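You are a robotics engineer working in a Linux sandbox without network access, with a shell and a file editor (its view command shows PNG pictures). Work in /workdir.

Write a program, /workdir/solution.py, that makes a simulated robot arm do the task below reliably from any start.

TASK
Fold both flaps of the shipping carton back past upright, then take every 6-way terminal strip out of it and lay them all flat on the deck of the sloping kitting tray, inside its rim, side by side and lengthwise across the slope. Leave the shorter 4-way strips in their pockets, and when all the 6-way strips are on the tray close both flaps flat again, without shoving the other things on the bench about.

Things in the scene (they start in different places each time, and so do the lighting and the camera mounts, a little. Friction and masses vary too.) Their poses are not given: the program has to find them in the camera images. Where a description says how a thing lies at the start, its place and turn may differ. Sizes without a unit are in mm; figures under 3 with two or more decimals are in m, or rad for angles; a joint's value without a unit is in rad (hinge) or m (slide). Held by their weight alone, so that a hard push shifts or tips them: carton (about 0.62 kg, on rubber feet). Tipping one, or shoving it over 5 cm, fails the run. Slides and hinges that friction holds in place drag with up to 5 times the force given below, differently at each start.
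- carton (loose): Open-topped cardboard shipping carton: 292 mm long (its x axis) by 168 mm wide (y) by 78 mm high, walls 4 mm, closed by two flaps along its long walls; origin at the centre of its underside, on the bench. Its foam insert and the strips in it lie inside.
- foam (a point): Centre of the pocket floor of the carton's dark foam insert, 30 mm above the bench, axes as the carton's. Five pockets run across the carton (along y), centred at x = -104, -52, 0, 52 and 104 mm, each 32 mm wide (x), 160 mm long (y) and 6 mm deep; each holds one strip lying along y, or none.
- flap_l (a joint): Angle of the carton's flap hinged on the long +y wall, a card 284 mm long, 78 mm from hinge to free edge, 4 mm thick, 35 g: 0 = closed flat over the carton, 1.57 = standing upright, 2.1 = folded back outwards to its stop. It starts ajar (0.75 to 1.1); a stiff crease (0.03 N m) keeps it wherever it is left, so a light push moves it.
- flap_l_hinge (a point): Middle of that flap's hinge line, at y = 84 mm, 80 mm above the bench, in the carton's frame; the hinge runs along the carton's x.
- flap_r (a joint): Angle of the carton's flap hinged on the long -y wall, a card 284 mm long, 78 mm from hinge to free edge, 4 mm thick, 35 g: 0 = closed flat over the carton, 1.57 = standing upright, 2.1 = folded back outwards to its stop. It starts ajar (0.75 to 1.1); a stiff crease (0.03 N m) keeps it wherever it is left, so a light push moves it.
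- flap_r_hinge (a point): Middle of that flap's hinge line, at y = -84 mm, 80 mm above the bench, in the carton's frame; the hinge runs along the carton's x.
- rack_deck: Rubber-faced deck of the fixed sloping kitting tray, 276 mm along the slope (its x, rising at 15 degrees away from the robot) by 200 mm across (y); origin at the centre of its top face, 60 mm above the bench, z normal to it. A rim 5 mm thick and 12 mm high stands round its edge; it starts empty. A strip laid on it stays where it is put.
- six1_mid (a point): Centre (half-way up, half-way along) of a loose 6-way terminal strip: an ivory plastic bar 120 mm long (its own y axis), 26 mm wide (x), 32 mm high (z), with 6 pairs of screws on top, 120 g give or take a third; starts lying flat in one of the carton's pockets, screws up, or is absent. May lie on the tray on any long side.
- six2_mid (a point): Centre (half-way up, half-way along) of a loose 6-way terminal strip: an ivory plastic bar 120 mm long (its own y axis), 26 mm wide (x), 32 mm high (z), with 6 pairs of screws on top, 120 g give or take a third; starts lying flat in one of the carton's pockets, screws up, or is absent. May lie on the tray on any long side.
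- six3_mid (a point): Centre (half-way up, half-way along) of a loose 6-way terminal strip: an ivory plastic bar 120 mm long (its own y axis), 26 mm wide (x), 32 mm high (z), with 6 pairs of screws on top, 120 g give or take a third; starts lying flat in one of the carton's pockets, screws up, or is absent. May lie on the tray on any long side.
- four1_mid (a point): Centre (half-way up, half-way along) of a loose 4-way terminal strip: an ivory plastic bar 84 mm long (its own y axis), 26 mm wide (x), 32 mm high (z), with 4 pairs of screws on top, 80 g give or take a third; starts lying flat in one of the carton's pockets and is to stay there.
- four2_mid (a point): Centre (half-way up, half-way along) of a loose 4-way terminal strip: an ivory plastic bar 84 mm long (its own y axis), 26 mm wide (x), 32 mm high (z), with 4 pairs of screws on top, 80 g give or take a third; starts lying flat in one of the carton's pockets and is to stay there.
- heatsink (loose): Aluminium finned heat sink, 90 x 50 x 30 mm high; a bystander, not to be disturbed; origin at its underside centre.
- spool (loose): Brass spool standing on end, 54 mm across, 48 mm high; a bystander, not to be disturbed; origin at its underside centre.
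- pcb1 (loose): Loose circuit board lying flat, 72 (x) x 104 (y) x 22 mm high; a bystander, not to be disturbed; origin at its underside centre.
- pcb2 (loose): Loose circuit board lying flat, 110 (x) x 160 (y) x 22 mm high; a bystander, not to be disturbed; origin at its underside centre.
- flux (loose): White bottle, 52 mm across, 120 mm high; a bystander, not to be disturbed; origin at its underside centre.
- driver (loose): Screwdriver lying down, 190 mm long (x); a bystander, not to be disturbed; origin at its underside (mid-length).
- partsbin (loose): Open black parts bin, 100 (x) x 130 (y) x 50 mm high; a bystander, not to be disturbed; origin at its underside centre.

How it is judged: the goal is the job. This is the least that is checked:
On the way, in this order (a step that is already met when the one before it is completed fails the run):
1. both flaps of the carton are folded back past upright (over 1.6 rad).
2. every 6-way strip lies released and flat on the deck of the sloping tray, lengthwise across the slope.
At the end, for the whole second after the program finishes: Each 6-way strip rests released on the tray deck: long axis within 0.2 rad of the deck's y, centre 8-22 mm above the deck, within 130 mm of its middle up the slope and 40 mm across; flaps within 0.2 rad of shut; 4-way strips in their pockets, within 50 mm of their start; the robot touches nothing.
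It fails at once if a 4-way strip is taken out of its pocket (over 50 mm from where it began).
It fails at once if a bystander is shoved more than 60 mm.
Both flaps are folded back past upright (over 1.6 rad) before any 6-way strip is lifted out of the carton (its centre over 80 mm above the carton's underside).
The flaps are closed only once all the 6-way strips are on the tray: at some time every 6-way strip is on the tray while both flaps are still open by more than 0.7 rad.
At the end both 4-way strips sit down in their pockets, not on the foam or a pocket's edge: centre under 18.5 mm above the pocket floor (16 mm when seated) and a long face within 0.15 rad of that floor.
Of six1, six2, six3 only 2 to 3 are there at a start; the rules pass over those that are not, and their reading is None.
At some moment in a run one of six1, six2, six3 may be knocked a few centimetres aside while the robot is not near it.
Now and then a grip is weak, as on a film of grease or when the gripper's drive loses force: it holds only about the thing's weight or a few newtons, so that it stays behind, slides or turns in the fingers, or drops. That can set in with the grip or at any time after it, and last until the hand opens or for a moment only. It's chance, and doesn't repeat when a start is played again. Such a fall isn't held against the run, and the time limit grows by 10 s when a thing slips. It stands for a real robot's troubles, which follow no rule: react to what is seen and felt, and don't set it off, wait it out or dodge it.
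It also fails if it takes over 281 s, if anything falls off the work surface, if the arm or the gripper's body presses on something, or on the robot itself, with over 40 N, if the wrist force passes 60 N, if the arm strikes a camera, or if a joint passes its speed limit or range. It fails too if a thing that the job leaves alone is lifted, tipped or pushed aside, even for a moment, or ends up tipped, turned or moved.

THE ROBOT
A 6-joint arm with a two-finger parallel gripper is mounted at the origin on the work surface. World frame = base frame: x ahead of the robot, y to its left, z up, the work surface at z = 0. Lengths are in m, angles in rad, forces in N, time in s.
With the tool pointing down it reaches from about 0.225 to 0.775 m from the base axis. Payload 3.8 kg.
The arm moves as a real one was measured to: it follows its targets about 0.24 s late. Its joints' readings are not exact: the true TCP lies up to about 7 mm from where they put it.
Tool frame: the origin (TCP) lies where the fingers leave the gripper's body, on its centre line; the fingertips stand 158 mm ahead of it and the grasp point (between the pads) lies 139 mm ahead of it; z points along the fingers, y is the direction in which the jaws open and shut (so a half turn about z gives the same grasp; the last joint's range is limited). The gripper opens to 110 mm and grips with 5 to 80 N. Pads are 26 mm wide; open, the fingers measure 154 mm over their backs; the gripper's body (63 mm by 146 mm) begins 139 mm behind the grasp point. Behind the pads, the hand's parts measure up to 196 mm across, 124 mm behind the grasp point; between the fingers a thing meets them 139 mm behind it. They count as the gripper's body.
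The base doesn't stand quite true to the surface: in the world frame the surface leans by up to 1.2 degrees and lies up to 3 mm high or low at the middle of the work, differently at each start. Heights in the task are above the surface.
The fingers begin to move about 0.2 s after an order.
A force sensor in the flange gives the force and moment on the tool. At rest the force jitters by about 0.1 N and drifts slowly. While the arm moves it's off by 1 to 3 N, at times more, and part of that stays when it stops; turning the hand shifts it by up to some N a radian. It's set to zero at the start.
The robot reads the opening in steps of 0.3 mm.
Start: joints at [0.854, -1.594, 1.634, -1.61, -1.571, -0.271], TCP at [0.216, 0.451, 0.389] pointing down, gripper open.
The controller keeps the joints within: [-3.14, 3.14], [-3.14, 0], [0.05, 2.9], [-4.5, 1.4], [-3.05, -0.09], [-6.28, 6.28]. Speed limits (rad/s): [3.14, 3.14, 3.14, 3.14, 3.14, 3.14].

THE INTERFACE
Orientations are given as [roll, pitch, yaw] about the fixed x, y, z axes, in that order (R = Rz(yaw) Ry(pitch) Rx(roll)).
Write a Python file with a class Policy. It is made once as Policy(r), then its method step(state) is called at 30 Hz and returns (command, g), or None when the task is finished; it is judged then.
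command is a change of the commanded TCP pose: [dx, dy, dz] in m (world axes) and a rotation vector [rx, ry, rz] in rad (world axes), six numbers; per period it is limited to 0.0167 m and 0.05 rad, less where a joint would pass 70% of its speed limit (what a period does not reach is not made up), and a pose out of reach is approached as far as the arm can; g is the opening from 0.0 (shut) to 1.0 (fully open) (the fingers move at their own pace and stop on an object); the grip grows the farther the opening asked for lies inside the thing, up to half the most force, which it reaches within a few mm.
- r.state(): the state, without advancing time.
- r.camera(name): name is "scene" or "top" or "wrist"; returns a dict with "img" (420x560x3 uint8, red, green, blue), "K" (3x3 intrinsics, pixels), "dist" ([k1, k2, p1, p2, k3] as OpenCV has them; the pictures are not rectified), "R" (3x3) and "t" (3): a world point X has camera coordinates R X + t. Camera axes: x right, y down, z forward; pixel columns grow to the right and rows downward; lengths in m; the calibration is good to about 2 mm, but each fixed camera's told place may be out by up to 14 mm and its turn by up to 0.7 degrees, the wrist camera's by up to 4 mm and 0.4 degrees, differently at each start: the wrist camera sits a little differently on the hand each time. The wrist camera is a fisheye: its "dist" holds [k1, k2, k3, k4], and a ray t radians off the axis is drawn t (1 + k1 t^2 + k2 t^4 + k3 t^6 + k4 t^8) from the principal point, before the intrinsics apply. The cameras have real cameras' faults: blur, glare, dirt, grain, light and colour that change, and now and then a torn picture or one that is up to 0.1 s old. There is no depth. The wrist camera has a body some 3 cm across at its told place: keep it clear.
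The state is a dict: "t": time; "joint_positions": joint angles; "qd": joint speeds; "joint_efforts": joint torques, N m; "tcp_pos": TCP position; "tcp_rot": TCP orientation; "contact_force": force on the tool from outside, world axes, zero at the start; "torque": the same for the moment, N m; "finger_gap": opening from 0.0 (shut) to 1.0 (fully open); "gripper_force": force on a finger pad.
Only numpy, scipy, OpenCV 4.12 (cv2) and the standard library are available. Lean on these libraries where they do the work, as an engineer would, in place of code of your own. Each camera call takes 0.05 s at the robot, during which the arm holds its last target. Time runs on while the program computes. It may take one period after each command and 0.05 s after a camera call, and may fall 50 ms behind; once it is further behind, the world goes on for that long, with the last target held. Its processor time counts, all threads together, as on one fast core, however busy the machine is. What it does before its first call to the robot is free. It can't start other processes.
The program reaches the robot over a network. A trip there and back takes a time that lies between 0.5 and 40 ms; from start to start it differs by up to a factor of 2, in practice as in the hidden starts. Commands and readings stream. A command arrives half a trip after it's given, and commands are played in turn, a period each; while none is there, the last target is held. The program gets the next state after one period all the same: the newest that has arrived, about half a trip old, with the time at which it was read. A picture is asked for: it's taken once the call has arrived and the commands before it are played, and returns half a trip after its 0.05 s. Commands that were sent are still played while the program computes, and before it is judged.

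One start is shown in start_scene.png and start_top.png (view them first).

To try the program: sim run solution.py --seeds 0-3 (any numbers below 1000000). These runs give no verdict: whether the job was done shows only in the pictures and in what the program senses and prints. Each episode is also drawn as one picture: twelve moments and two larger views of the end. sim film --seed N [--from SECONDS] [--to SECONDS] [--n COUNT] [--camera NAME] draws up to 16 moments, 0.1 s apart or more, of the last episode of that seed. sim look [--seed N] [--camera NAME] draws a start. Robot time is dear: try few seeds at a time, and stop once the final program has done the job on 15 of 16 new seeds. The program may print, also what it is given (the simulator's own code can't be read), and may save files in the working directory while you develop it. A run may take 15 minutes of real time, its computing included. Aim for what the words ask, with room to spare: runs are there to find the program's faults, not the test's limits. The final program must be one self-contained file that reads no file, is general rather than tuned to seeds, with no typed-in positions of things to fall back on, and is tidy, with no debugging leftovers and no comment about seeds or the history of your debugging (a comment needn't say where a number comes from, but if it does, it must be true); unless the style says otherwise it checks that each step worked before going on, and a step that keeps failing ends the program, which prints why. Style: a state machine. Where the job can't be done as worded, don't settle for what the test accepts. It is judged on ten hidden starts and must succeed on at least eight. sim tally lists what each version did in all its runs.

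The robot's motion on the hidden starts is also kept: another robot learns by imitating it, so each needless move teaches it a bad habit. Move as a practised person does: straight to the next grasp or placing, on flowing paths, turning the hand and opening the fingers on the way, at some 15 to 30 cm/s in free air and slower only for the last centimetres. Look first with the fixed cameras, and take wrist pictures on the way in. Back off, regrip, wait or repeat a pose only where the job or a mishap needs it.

View /workdir/start_scene.png

View /workdir/start_top.png

```bash
cd /workdir; ls -la; sim --help; sim run --help; sim look --help; sim film --help; nproc; python3 -c "import cv2,scipy,numpy;print(cv2.__version__,scipy.__version__,numpy.__version__)"; pip list 2>/dev/null
```

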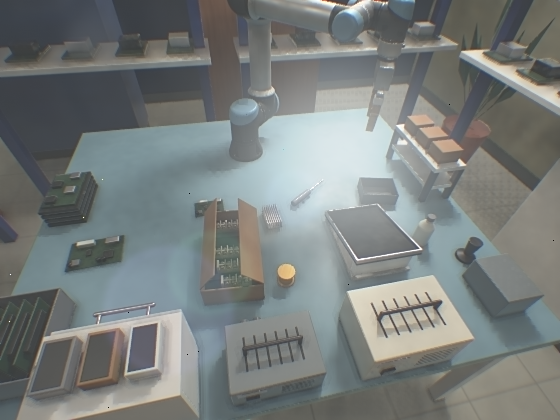

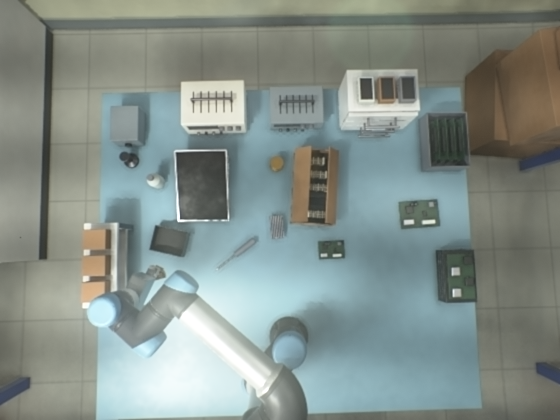

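```text
total 484
drwxr-xr-x  3 agent agent   4096 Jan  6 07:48 .
drwxr-xr-x 23 root  root    4096 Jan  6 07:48 ..
drwxr-xr-x  2 agent agent   4096 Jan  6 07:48 pics
-rw-r--r--  1 agent agent 253167 Jan  1  1970 start_scene.png
-rw-r--r--  1 agent agent 228752 Jan  1  1970 start_top.png
usage: sim [-h] {run,look,film,tally} ...

positional arguments:
  {run,look,film,tally}

options:
  -h, --help            show this help message and exit
usage: sim run [-h] [--seeds SEEDS] [--film] program

positional arguments:
  program

options:
  -h, --help     show this help message and exit
  --seeds SEEDS
  --film
usage: sim look [-h] [--seed SEED] [--camera CAMERA]

options:
  -h, --help       show this help message and exit
  --seed SEED
  --camera CAMERA
usage: sim film [-h] [--seed SEED] [--from START] [--to STOP] [--n N]
                [--camera CAMERA]

options:
  -h, --help       show this help message and exit
  --seed SEED
  --from START
  --to STOP
  --n N
  --camera CAMERA
4
4.12.0 1.16.1 2.3.5
```

```bash
cd /workdir; for s in 0 1 2 3 4 5; do for c in top scene; do sim look --seed $s --camera $c; done; done; sim look --seed 0 --camera wrist; ls pics; sim tally
```

```text
picture: /workdir/pics/look_1.png
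picture: /workdir/pics/look_2.png
picture: /workdir/pics/look_3.png
picture: /workdir/pics/look_4.png
picture: /workdir/pics/look_5.png
picture: /workdir/pics/look_6.png
picture: /workdir/pics/look_7.png
picture: /workdir/pics/look_8.png
picture: /workdir/pics/look_9.png
picture: /workdir/pics/look_10.png
picture: /workdir/pics/look_11.png
picture: /workdir/pics/look_12.png
picture: /workdir/pics/look_13.png
look_1.png
look_10.png
look_11.png
look_12.png
look_13.png
look_2.png
look_3.png
look_4.png
look_5.png
look_6.png
look_7.png
look_8.png
look_9.png
no runs yet
```

```bash
cd /workdir; cat > mont.py <<'E'
import cv2,numpy as np,sys
def mont(ims,cols,out):
    h=max(i.shape[0] for i in ims);w=max(i.shape[1] for i in ims)
    rows=(len(ims)+cols-1)//cols
    M=np.zeros((rows*h,cols*w,3),np.uint8)
    for k,i in enumerate(ims):
        M[k//cols*h:k//cols*h+i.shape[0],k%cols*w:k%cols*w+i.shape[1]]=i
    cv2.imwrite(out,M)
if __name__=="__main__":
    mont([cv2.imread(f) for f in sys.argv[3:]],int(sys.argv[2]),sys.argv[1])
E
python3 mont.py m1.png 3 pics/look_{1,3,5,7,9,11}.png;python3 mont.py m2.png 3 pics/look_{2,4,6,8,10,12}.png
```

View /workdir/m1.png

View /workdir/m2.png

View /workdir/pics/look_13.png

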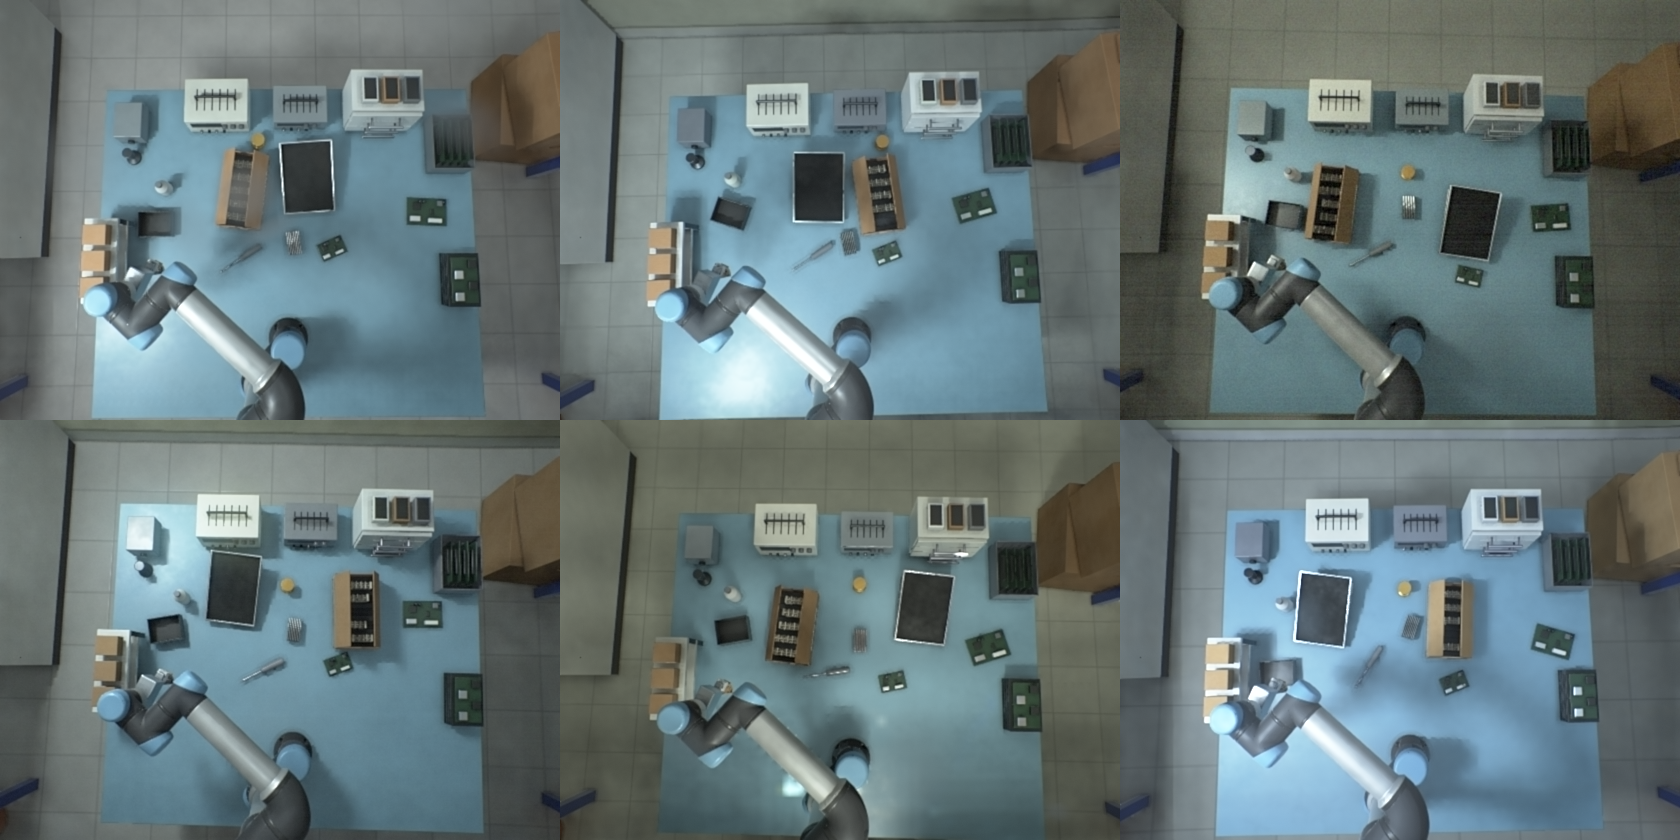

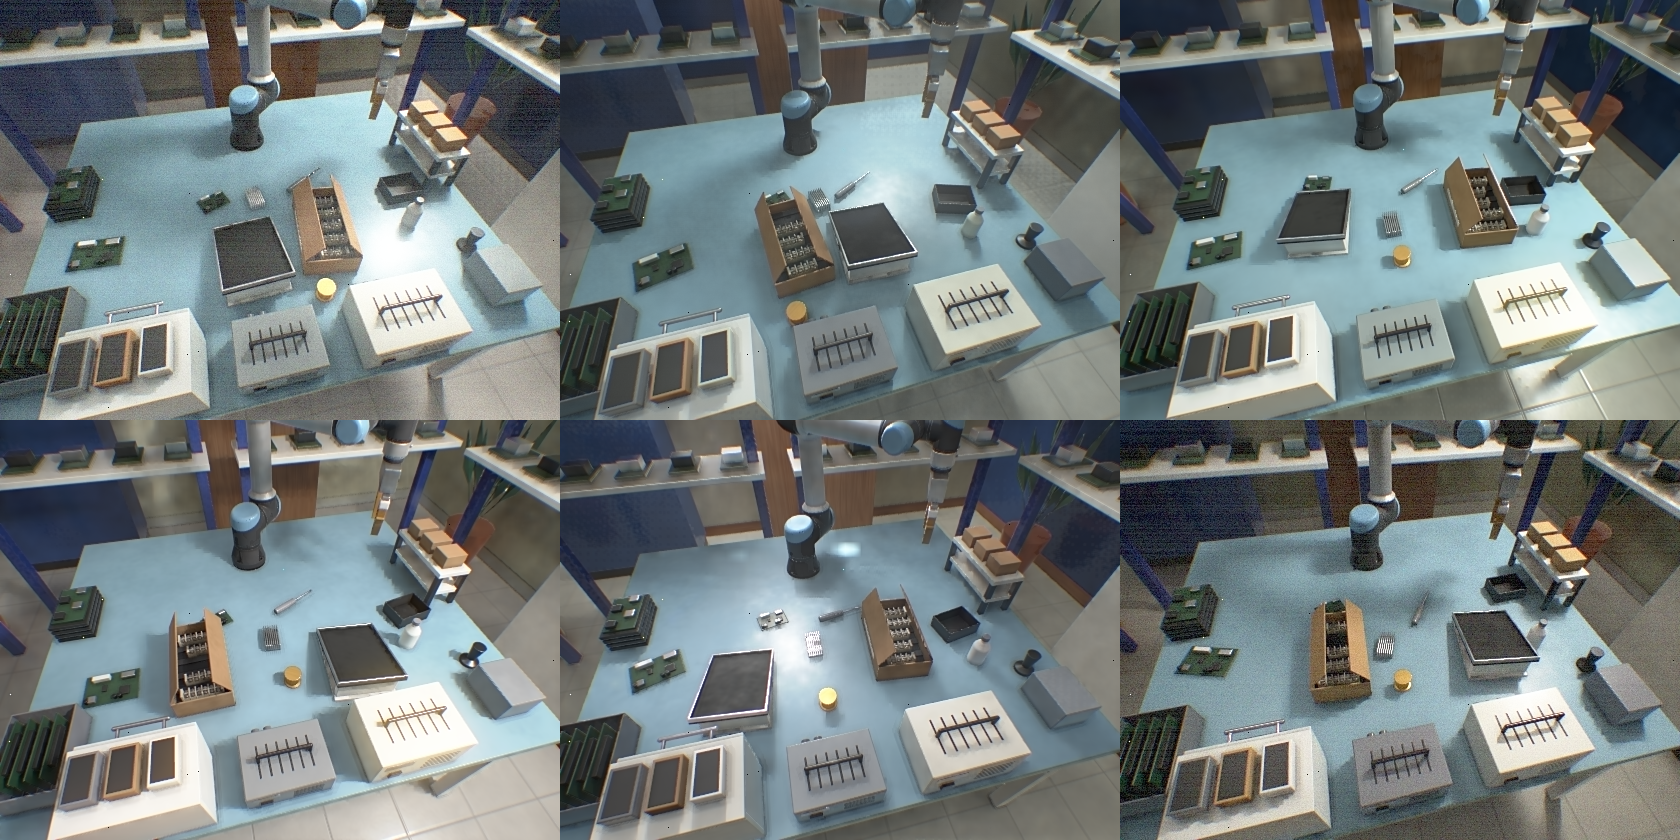

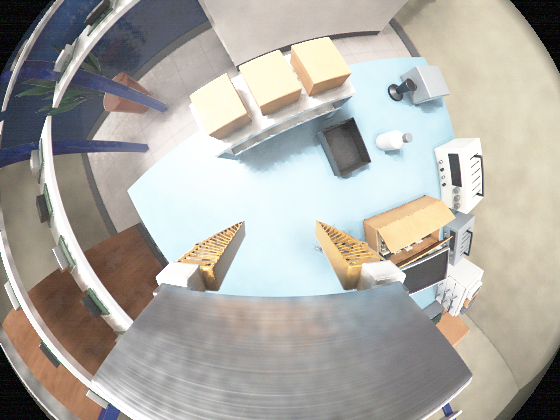

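```bash
cd /workdir; mkdir -p data; cat > probe0.py <<'E'
import pickle,time,os,glob
class Policy:
    def __init__(s,r): s.r=r
    def step(s,st):
        d={'state':st}
        for n in ('top','scene','wrist'): d[n]=[s.r.camera(n) for _ in range(2)]
        k=len(glob.glob('/workdir/data/start_*.pkl'))
        pickle.dump(d,open('/workdir/data/start_%d_%d.pkl'%(k,os.getpid()),'wb'))
        print(k,os.getpid(),os.getcwd(),st)
        for n in ('top','scene','wrist'): print(n,{a:b for a,b in d[n][0].items() if a!='img'})
        return None
E
time sim run probe0.py --seeds 0-0; ls data
```

```text
seed 0: ran (1.61 s)
  peaks (forces smoothed over 0.04 s; joint_speed as a share of its limit): {'wrist_N': 0.03, 'joint_speed': 0.0}
  printed:
    0 1630 /workdir {'t': 0.0, 'joint_positions': array([ 0.85368 , -1.594308,  1.633848, -1.610292, -1.5708  , -0.271368]), 'qd': array([ 0.00076882, -0.00066912, -0.00123346, -0.00010833, -0.00141822,
            0.00016996]), 'joint_efforts': array([-2.67392229e-02, -2.38374348e+01, -2.44940257e+01, -2.80116174e+00,
           -9.86667685e-03,  1.39904113e-02]), 'tcp_pos': array([0.21558015, 0.4511209 , 0.38888246]), 'tcp_rot': array([ 3.14158431e+00, -4.36892618e-05, -2.01654465e+00]), 'contact_force': array([0., 0., 0.]), 'torque': array([-5.29362701e-05, -7.44830232e-04,  4.50555553e-04]), 'gripper_force': 0.0, 'finger_gap': 1.0012036199095022}
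    top {'K': array([[381.52333333,   0.        , 279.5       ],
           [  0.        , 381.52333333, 209.5       ],
           [  0.        ,   0.        ,   1.        ]]), 'dist': array([-0.05,  0.06,  0.  ,  0.  ,  0.  ]), 'R': array([[-0.01303374, -0.99985992, -0.01050055],
           [-0.99457961,  0.01404688, -0.1030247 ],
           [ 0.10315777,  0.00910083, -0.99462337]]), 't': array([0.03843674, 0.49942577, 1.47422115])}
    scene {'K': array([[305.08333333,   0.        , 279.79166667],
           [  0.        , 305.08333333, 209.79166667],
           [  0.        ,   0.        ,   1.        ]]), 'dist': array([0., 0., 0., 0., 0.]), 'R': array([[ 0.21928656,  0.97546505,  0.01952802],
           [ 0.73939297, -0.15309173, -0.65563783],
           [-0.63656221,  0.15821145, -0.75482295]]), 't': array([-0.15133828, -0.29145092,  1.37322474])}
    wrist {'K': array([[151.34583333,   0.        , 279.5       ],
           [  0.        , 151.34583333, 209.5       ],
           [  0.        ,   0.        ,   1.        ]]), 'dist': array([ 0.1158, -0.0274,  0.    ,  0.    ]), 'R': array([[ 9.02140810e-01, -4.31441480e-01, -4.55320382e-04],
           [-4.17413108e-01, -8.73073549e-01,  2.52009672e-01],
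           [-1.09124954e-01, -2.27158153e-01, -9.67724609e-01]]), 't': array([9.11552877e-05, 4.51947179e-01, 5.85872516e-01])}
1 run
start_0_1630.pkl

real	0m3.419s
user	0m0.031s
sys	0m0.002s
```

```bash
cd /workdir; sed -i '/print(/d' probe0.py; sed -i "s/        return None/        print(k,os.getpid()); return None/" probe0.py; time sim run probe0.py --seeds 1-11 | grep -v peaks | paste - - -; ls data
python3 - <<'E'
import cv2
im=cv2.imread('pics/look_13.png')[190:320,130:430]
cv2.imwrite('m1.png',cv2.resize(im,None,fx=5,fy=5,interpolation=cv2.INTER_CUBIC))
E
```

View /workdir/m1.png

```text
seed 1: ran (1.61 s)	  printed:	    3 2006
seed 2: ran (1.61 s)	  printed:	    2 2004
seed 3: ran (1.61 s)	  printed:	    1 2005
seed 4: ran (1.61 s)	  printed:	    4 2007
seed 5: ran (1.61 s)	  printed:	    5 3252
seed 6: ran (1.61 s)	  printed:	    6 3255
seed 7: ran (1.61 s)	  printed:	    7 3258
seed 8: ran (1.61 s)	  printed:	    8 3262
seed 9: ran (1.61 s)	  printed:	    9 4143
seed 10: ran (1.61 s)	  printed:	    11 4477
seed 11: ran (1.61 s)	  printed:	    10 4480
11 run		
start_0_1630.pkl
start_10_4480.pkl
start_11_4477.pkl
start_1_2005.pkl
start_2_2004.pkl
start_3_2006.pkl
start_4_2007.pkl
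start_5_3252.pkl
start_6_3255.pkl
start_7_3258.pkl
start_8_3262.pkl
start_9_4143.pkl

real	0m12.336s
user	0m0.027s
sys	0m0.011s
```

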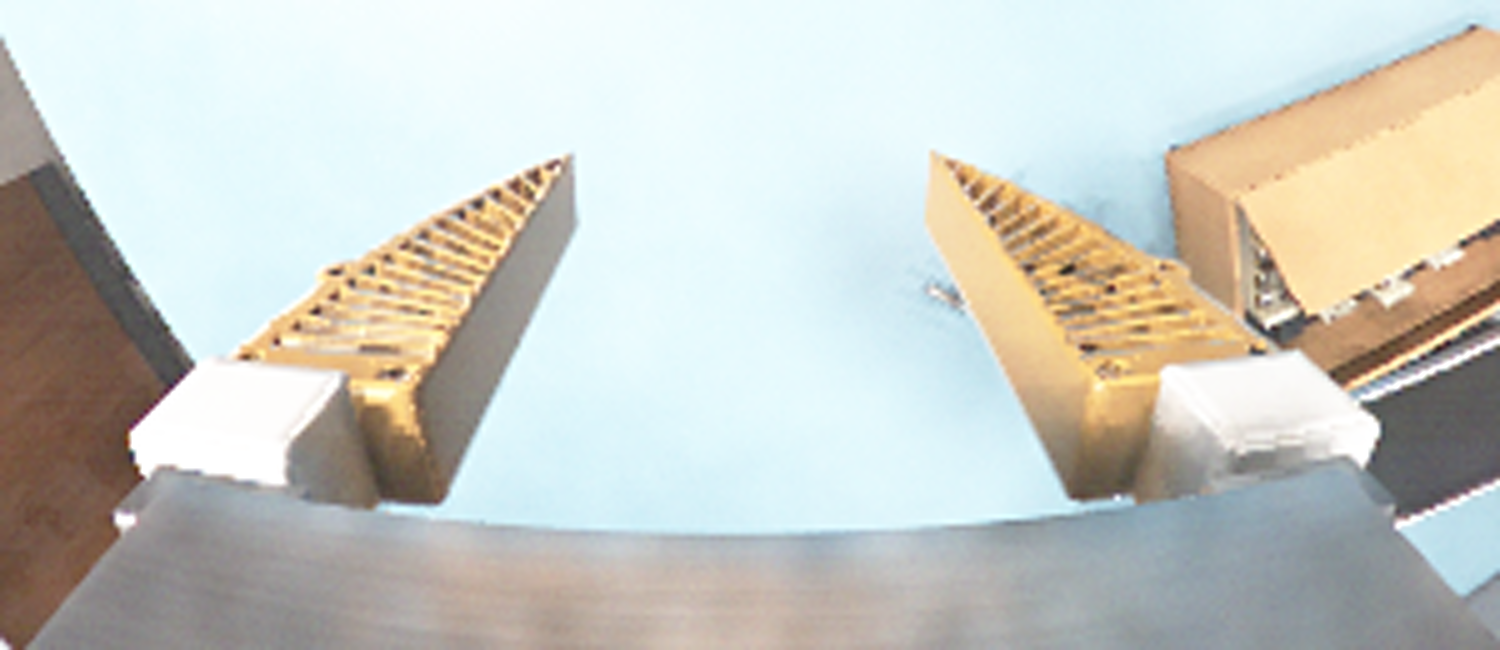

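```bash
cd /workdir; cd data; mv start_0_1630.pkl s0.pkl; mv start_3_2006.pkl s1.pkl; mv start_2_2004.pkl s2.pkl; mv start_1_2005.pkl s3.pkl; for k in 4 5 6 7 8 9; do mv start_${k}_* s$k.pkl; done; mv start_11_* s10.pkl; mv start_10_* s11.pkl; cd ..
cat > t1.py <<'E'
import pickle,cv2,numpy as np
from mont import mont
from scipy.spatial.transform import Rotation as Ro
ims=[]
for s in range(12):
    d=pickle.load(open(f'data/s{s}.pkl','rb'))
    c=d['top'][0]
    xs=np.arange(0.9,0.2,-0.002);ys=np.arange(0.55,-0.55,-0.002)
    X,Y=np.meshgrid(xs,ys,indexing='ij')
    P=np.stack([X,Y,0*X+0.08],-1).reshape(-1,3)
    uv=cv2.projectPoints(P,cv2.Rodrigues(c['R'])[0],c['t'],c['K'],c['dist'])[0].reshape(X.shape+(2,)).astype('f4')
    ims.append(cv2.remap(c['img'][...,::-1].copy(),uv,None,cv2.INTER_CUBIC))
    w=d['wrist'][0];st=d['state'];R=Ro.from_euler('xyz',st['tcp_rot']).as_matrix()
    print(s,(-c['R'].T@c['t']).round(3),(R.T@(-w['R'].T@w['t']-st['tcp_pos'])).round(4),Ro.from_matrix(w['R']@R).as_euler('xyz',degrees=True).round(2),w['K'][0,0],c['K'][0,0])
mont(ims,3,'m1.png')
E
python3 t1.py
```

View /workdir/m1.png

```text
0 [0.345 0.018 1.518] [-0.085  -0.0003 -0.0642] [ 3.000e-02 -1.459e+01  8.998e+01] 151.34583333333333 381.5233333333333
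1 [0.343 0.05  1.533] [-0.085  -0.0003 -0.0642] [ 3.000e-02 -1.460e+01  8.998e+01] 151.34583333333333 381.5233333333333
2 [0.33  0.04  1.544] [-0.085  -0.0003 -0.0642] [ 3.000e-02 -1.459e+01  8.998e+01] 151.34583333333333 381.5233333333333
3 [0.317 0.036 1.538] [-0.085  -0.0003 -0.0642] [ 3.000e-02 -1.460e+01  8.998e+01] 151.34583333333333 381.5233333333333
4 [0.338 0.04  1.535] [-0.085  -0.0003 -0.0642] [ 3.000e-02 -1.459e+01  8.998e+01] 151.34583333333333 381.5233333333333
5 [0.332 0.032 1.519] [-0.085  -0.0003 -0.0642] [ 3.000e-02 -1.460e+01  8.998e+01] 151.34583333333333 381.5233333333333
6 [0.377 0.028 1.532] [-0.085  -0.0003 -0.0642] [ 3.000e-02 -1.460e+01  8.999e+01] 151.34583333333333 381.5233333333333
7 [0.298 0.01  1.516] [-0.085  -0.0003 -0.0642] [ 3.000e-02 -1.460e+01  8.998e+01] 151.34583333333333 381.5233333333333
8 [0.364 0.053 1.534] [-0.085  -0.0003 -0.0641] [ 3.000e-02 -1.460e+01  8.998e+01] 151.34583333333333 381.5233333333333
9 [0.358 0.061 1.54 ] [-0.085  -0.0003 -0.0642] [ 3.000e-02 -1.459e+01  8.998e+01] 151.34583333333333 381.5233333333333
10 [0.38  0.02  1.545] [-0.085  -0.0003 -0.0642] [ 3.000e-02 -1.459e+01  8.998e+01] 151.34583333333333 381.5233333333333
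11 [0.312 0.048 1.54 ] [-0.085  -0.0003 -0.0641] [ 3.000e-02 -1.460e+01  8.998e+01] 151.34583333333333 381.5233333333333
```

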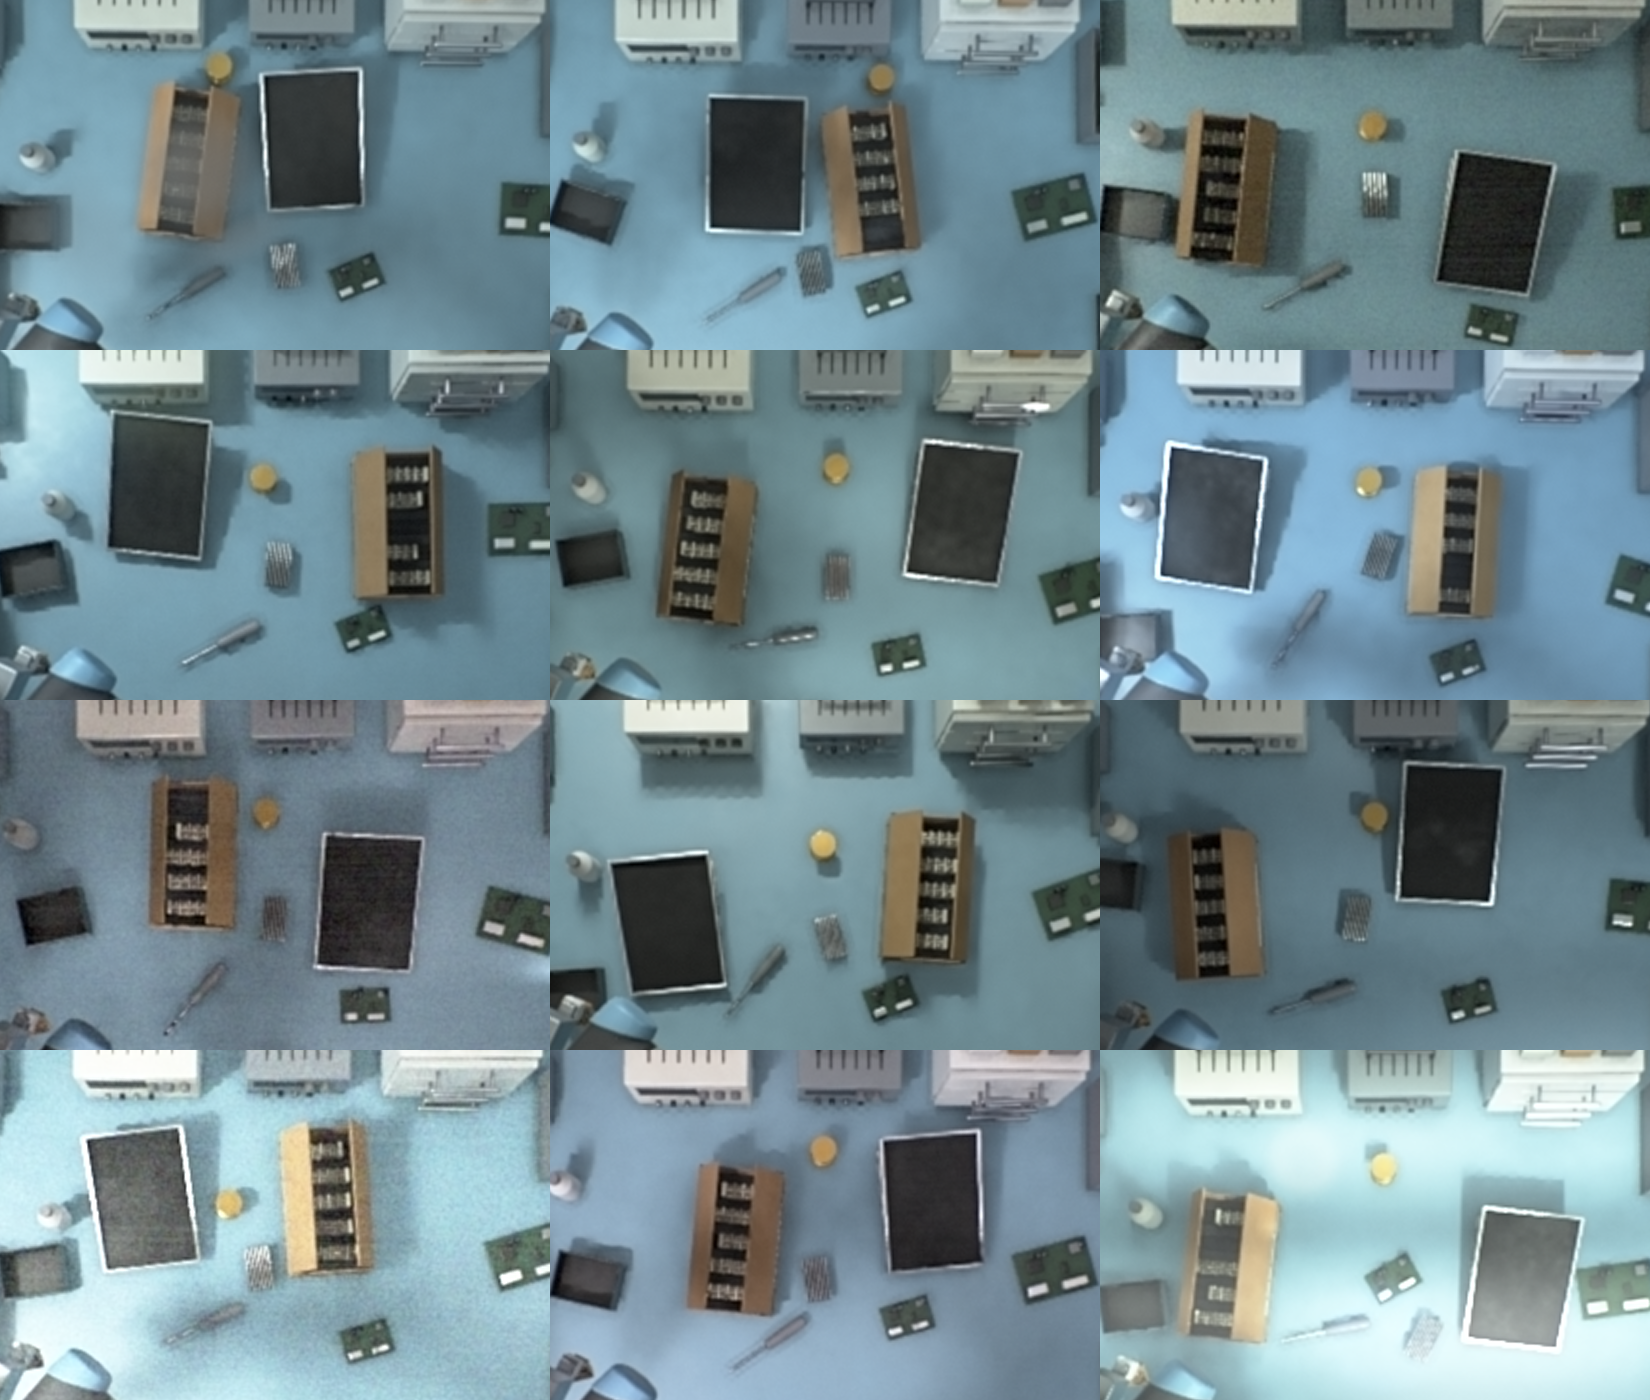

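```bash
cd /workdir; cat > core0.py <<'E'
import cv2, numpy as np
from scipy.spatial.transform import Rotation
DT=1/30
def rot(axis,a): return Rotation.from_euler(axis,a).as_matrix()
class Pose:
    def __init__(s,p,R): s.p=np.array(p,float); s.R=R
    def __call__(s,q): return np.asarray(q,float)@s.R.T+s.p
    def local(s,q): return (np.asarray(q,float)-s.p)@s.R
class View:
    def __init__(s,shot,fisheye):
        s.img=shot['img'];s.K=shot['K'];s.dist=np.asarray(shot['dist'],float);s.R=shot['R'];s.t=shot['t'];s.fisheye=fisheye
        s.centre=-s.R.T@s.t
    def project(s,P):
        c=np.asarray(P)@s.R.T+s.t
        r=np.hypot(c[...,0],c[...,1])+1e-9
        k=s.dist
        if s.fisheye:
            a=np.arctan2(r,c[...,2]);q=a*a
            d=a*(1+q*(k[0]+q*(k[1]+q*(k[2]+q*k[3]))))
        else:
            a=r/c[...,2];q=a*a
            d=a*(1+q*(k[0]+q*(k[1]+q*k[4])))
        return c[...,:2]*(d/r)[...,None]*s.K[[0,1],[0,1]]+s.K[:2,2]
    def plan(s,frame,xs,ys,z=0):
        X,Y=np.meshgrid(xs,ys,indexing='ij')
        uv=s.project(frame(np.stack([X,Y,0*X+z],-1))).astype('f4')
        return cv2.remap(s.img,uv,None,cv2.INTER_LINEAR).astype('f4')
WORLD=Pose([0,0,0],np.eye(3))
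def box(X,Y,hx,hy): return ((abs(X)<=hx)&(abs(Y)<=hy)).astype('f4')
def search(feature,xs,ys,pattern,yaws):
    g=np.arange(-40,41)*(xs[1]-xs[0]);X,Y=np.meshgrid(g,g,indexing='ij')
    best=(-9,)
    for a in yaws:
        T=pattern(X*np.cos(a)+Y*np.sin(a),Y*np.cos(a)-X*np.sin(a))
        m=cv2.filter2D(feature,-1,T,borderType=cv2.BORDER_REPLICATE)
        i,j=np.unravel_index(m.argmax(),m.shape)
        best=max(best,(m[i,j],xs[i],ys[j],a))
    return best
def unit(m): return (m/m.sum()).astype('f4')
def coarse(top):
    xs=np.arange(0.25,0.9,0.005);ys=np.arange(-0.55,0.55,0.005)
    im=cv2.GaussianBlur(top.plan(WORLD,xs,ys,0.09),(0,0),0.7)+5
    warm=np.log(im[...,0]/im[...,2]);yaws=np.arange(-0.6,0.61,0.05)
    c=search(warm,xs,ys,lambda X,Y:unit(box(X,abs(Y)-0.062,0.142,0.022))-unit(box(X,Y,0.175,0.115)-box(X,Y,0.15,0.09)),yaws)
    g=np.log(top.plan(WORLD,xs,ys,0.07).mean(2)+5)
    t=search(g,xs,ys,lambda X,Y:unit(box(X,Y,0.141,0.108)-box(X,Y,0.131,0.098))-unit(box(X,Y,0.127,0.094)-box(X,Y,0.11,0.075)),yaws)
    return c,t
E
cat > t2.py <<'E'
from core0 import *
import pickle,time
for s in range(12):
    d=pickle.load(open(f'data/s{s}.pkl','rb'));t0=time.time()
    c,t=coarse(View(d['top'][0],False));print(s,np.round(c,3),np.round(t,3),round(time.time()-t0,3))
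E
python3 t2.py
cat > probe1.py <<'E'
import sys;sys.path.insert(0,'/workdir')
from core0 import *
import pickle,os
class Policy:
    def __init__(s,r): s.r=r;s.g=s.run();s.log=[];s.shots=[]
    def step(s,st):
        s.st=st;return next(s.g,None)
    def go(s,p,R,g,v=0.25,hold=12):
        p=np.array(p);d=p-s.p;w=Rotation.from_matrix(R@s.R.T).as_rotvec()
        n=max(int(max(np.linalg.norm(d)/v,np.linalg.norm(w))*1.5*30),5);u=np.linspace(0,1,n+1);u=np.r_[np.diff(3*u*u-2*u**3),[0]*hold]
        for k in u:
            s.p=s.p+d*k;s.log.append((s.p,g,s.st));yield np.r_[d*k,w*k],g
        s.R=R
    def shot(s,tag,n='wrist'): s.shots.append((tag,n,s.r.camera(n),s.st))
    def run(s):
        s.p=s.st['tcp_pos'].copy();s.R=Rotation.from_euler('xyz',s.st['tcp_rot']).as_matrix()
        s.shot('start','top');s.shot('start')
        c,t=coarse(View(s.shots[0][2],False))
        D=lambda a:rot('z',a-np.pi/2)@rot('x',np.pi)
        yield from s.go([c[1],c[2],0.21+.158],D(c[3]),0.4);s.shot('carton');s.shot('carton')
        yield from s.go([t[1],t[2],0.21+.158],D(t[3]),0.24);s.shot('tray');s.shot('tray')
        pickle.dump(dict(log=s.log,shots=s.shots,c=c,t=t),open('/workdir/data/p1_%d.pkl'%os.getpid(),'wb'));print(os.getpid())
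E
cat > rn.py <<'E'
import sys,re,os
pre=sys.argv[1];seed=None
for l in sys.stdin:
    m=re.match(r'seed (\d+)',l)
    if m: seed=m[1]
    m=re.match(r'\s+(\d+)\s*$',l)
    if m and os.path.exists(f'data/{pre}_{m[1]}.pkl'): os.rename(f'data/{pre}_{m[1]}.pkl',f'data/{pre}_s{seed}.pkl')
    else: print(l,end='')
E
```

```text
0 [ 0.434  0.575  0.175 -0.15 ] [ 0.878  0.625 -0.075  0.   ] 0.089
1 [ 0.545  0.535 -0.09   0.1  ] [1.007 0.575 0.14  0.   ] 0.087
2 [ 0.582  0.52   0.3   -0.1  ] [ 1.136  0.455 -0.24  -0.15 ] 0.086
3 [ 0.519  0.55  -0.245  0.05 ] [ 0.766  0.635  0.24  -0.1  ] 0.084
4 [ 0.563  0.5    0.24  -0.1  ] [ 0.873  0.575 -0.275 -0.15 ] 0.086
5 [ 0.607  0.515 -0.16  -0.05 ] [ 0.725  0.565  0.335 -0.15 ] 0.084
6 [ 0.571  0.59   0.165 -0.05 ] [ 1.039  0.495 -0.19  -0.05 ] 0.086
7 [ 0.601  0.52  -0.205 -0.05 ] [1.203 0.455 0.32  0.1  ] 0.083
8 [0.664 0.49  0.32  0.05 ] [ 1.048  0.635 -0.15  -0.05 ] 0.086
9 [ 0.51   0.6   -0.105  0.05 ] [0.638 0.605 0.27  0.15 ] 0.084
10 [ 0.607  0.52   0.18  -0.1  ] [ 0.937  0.6   -0.215  0.05 ] 0.086
11 [ 0.382  0.47   0.295 -0.1  ] [ 0.464  0.445 -0.3   -0.15 ] 0.086
```

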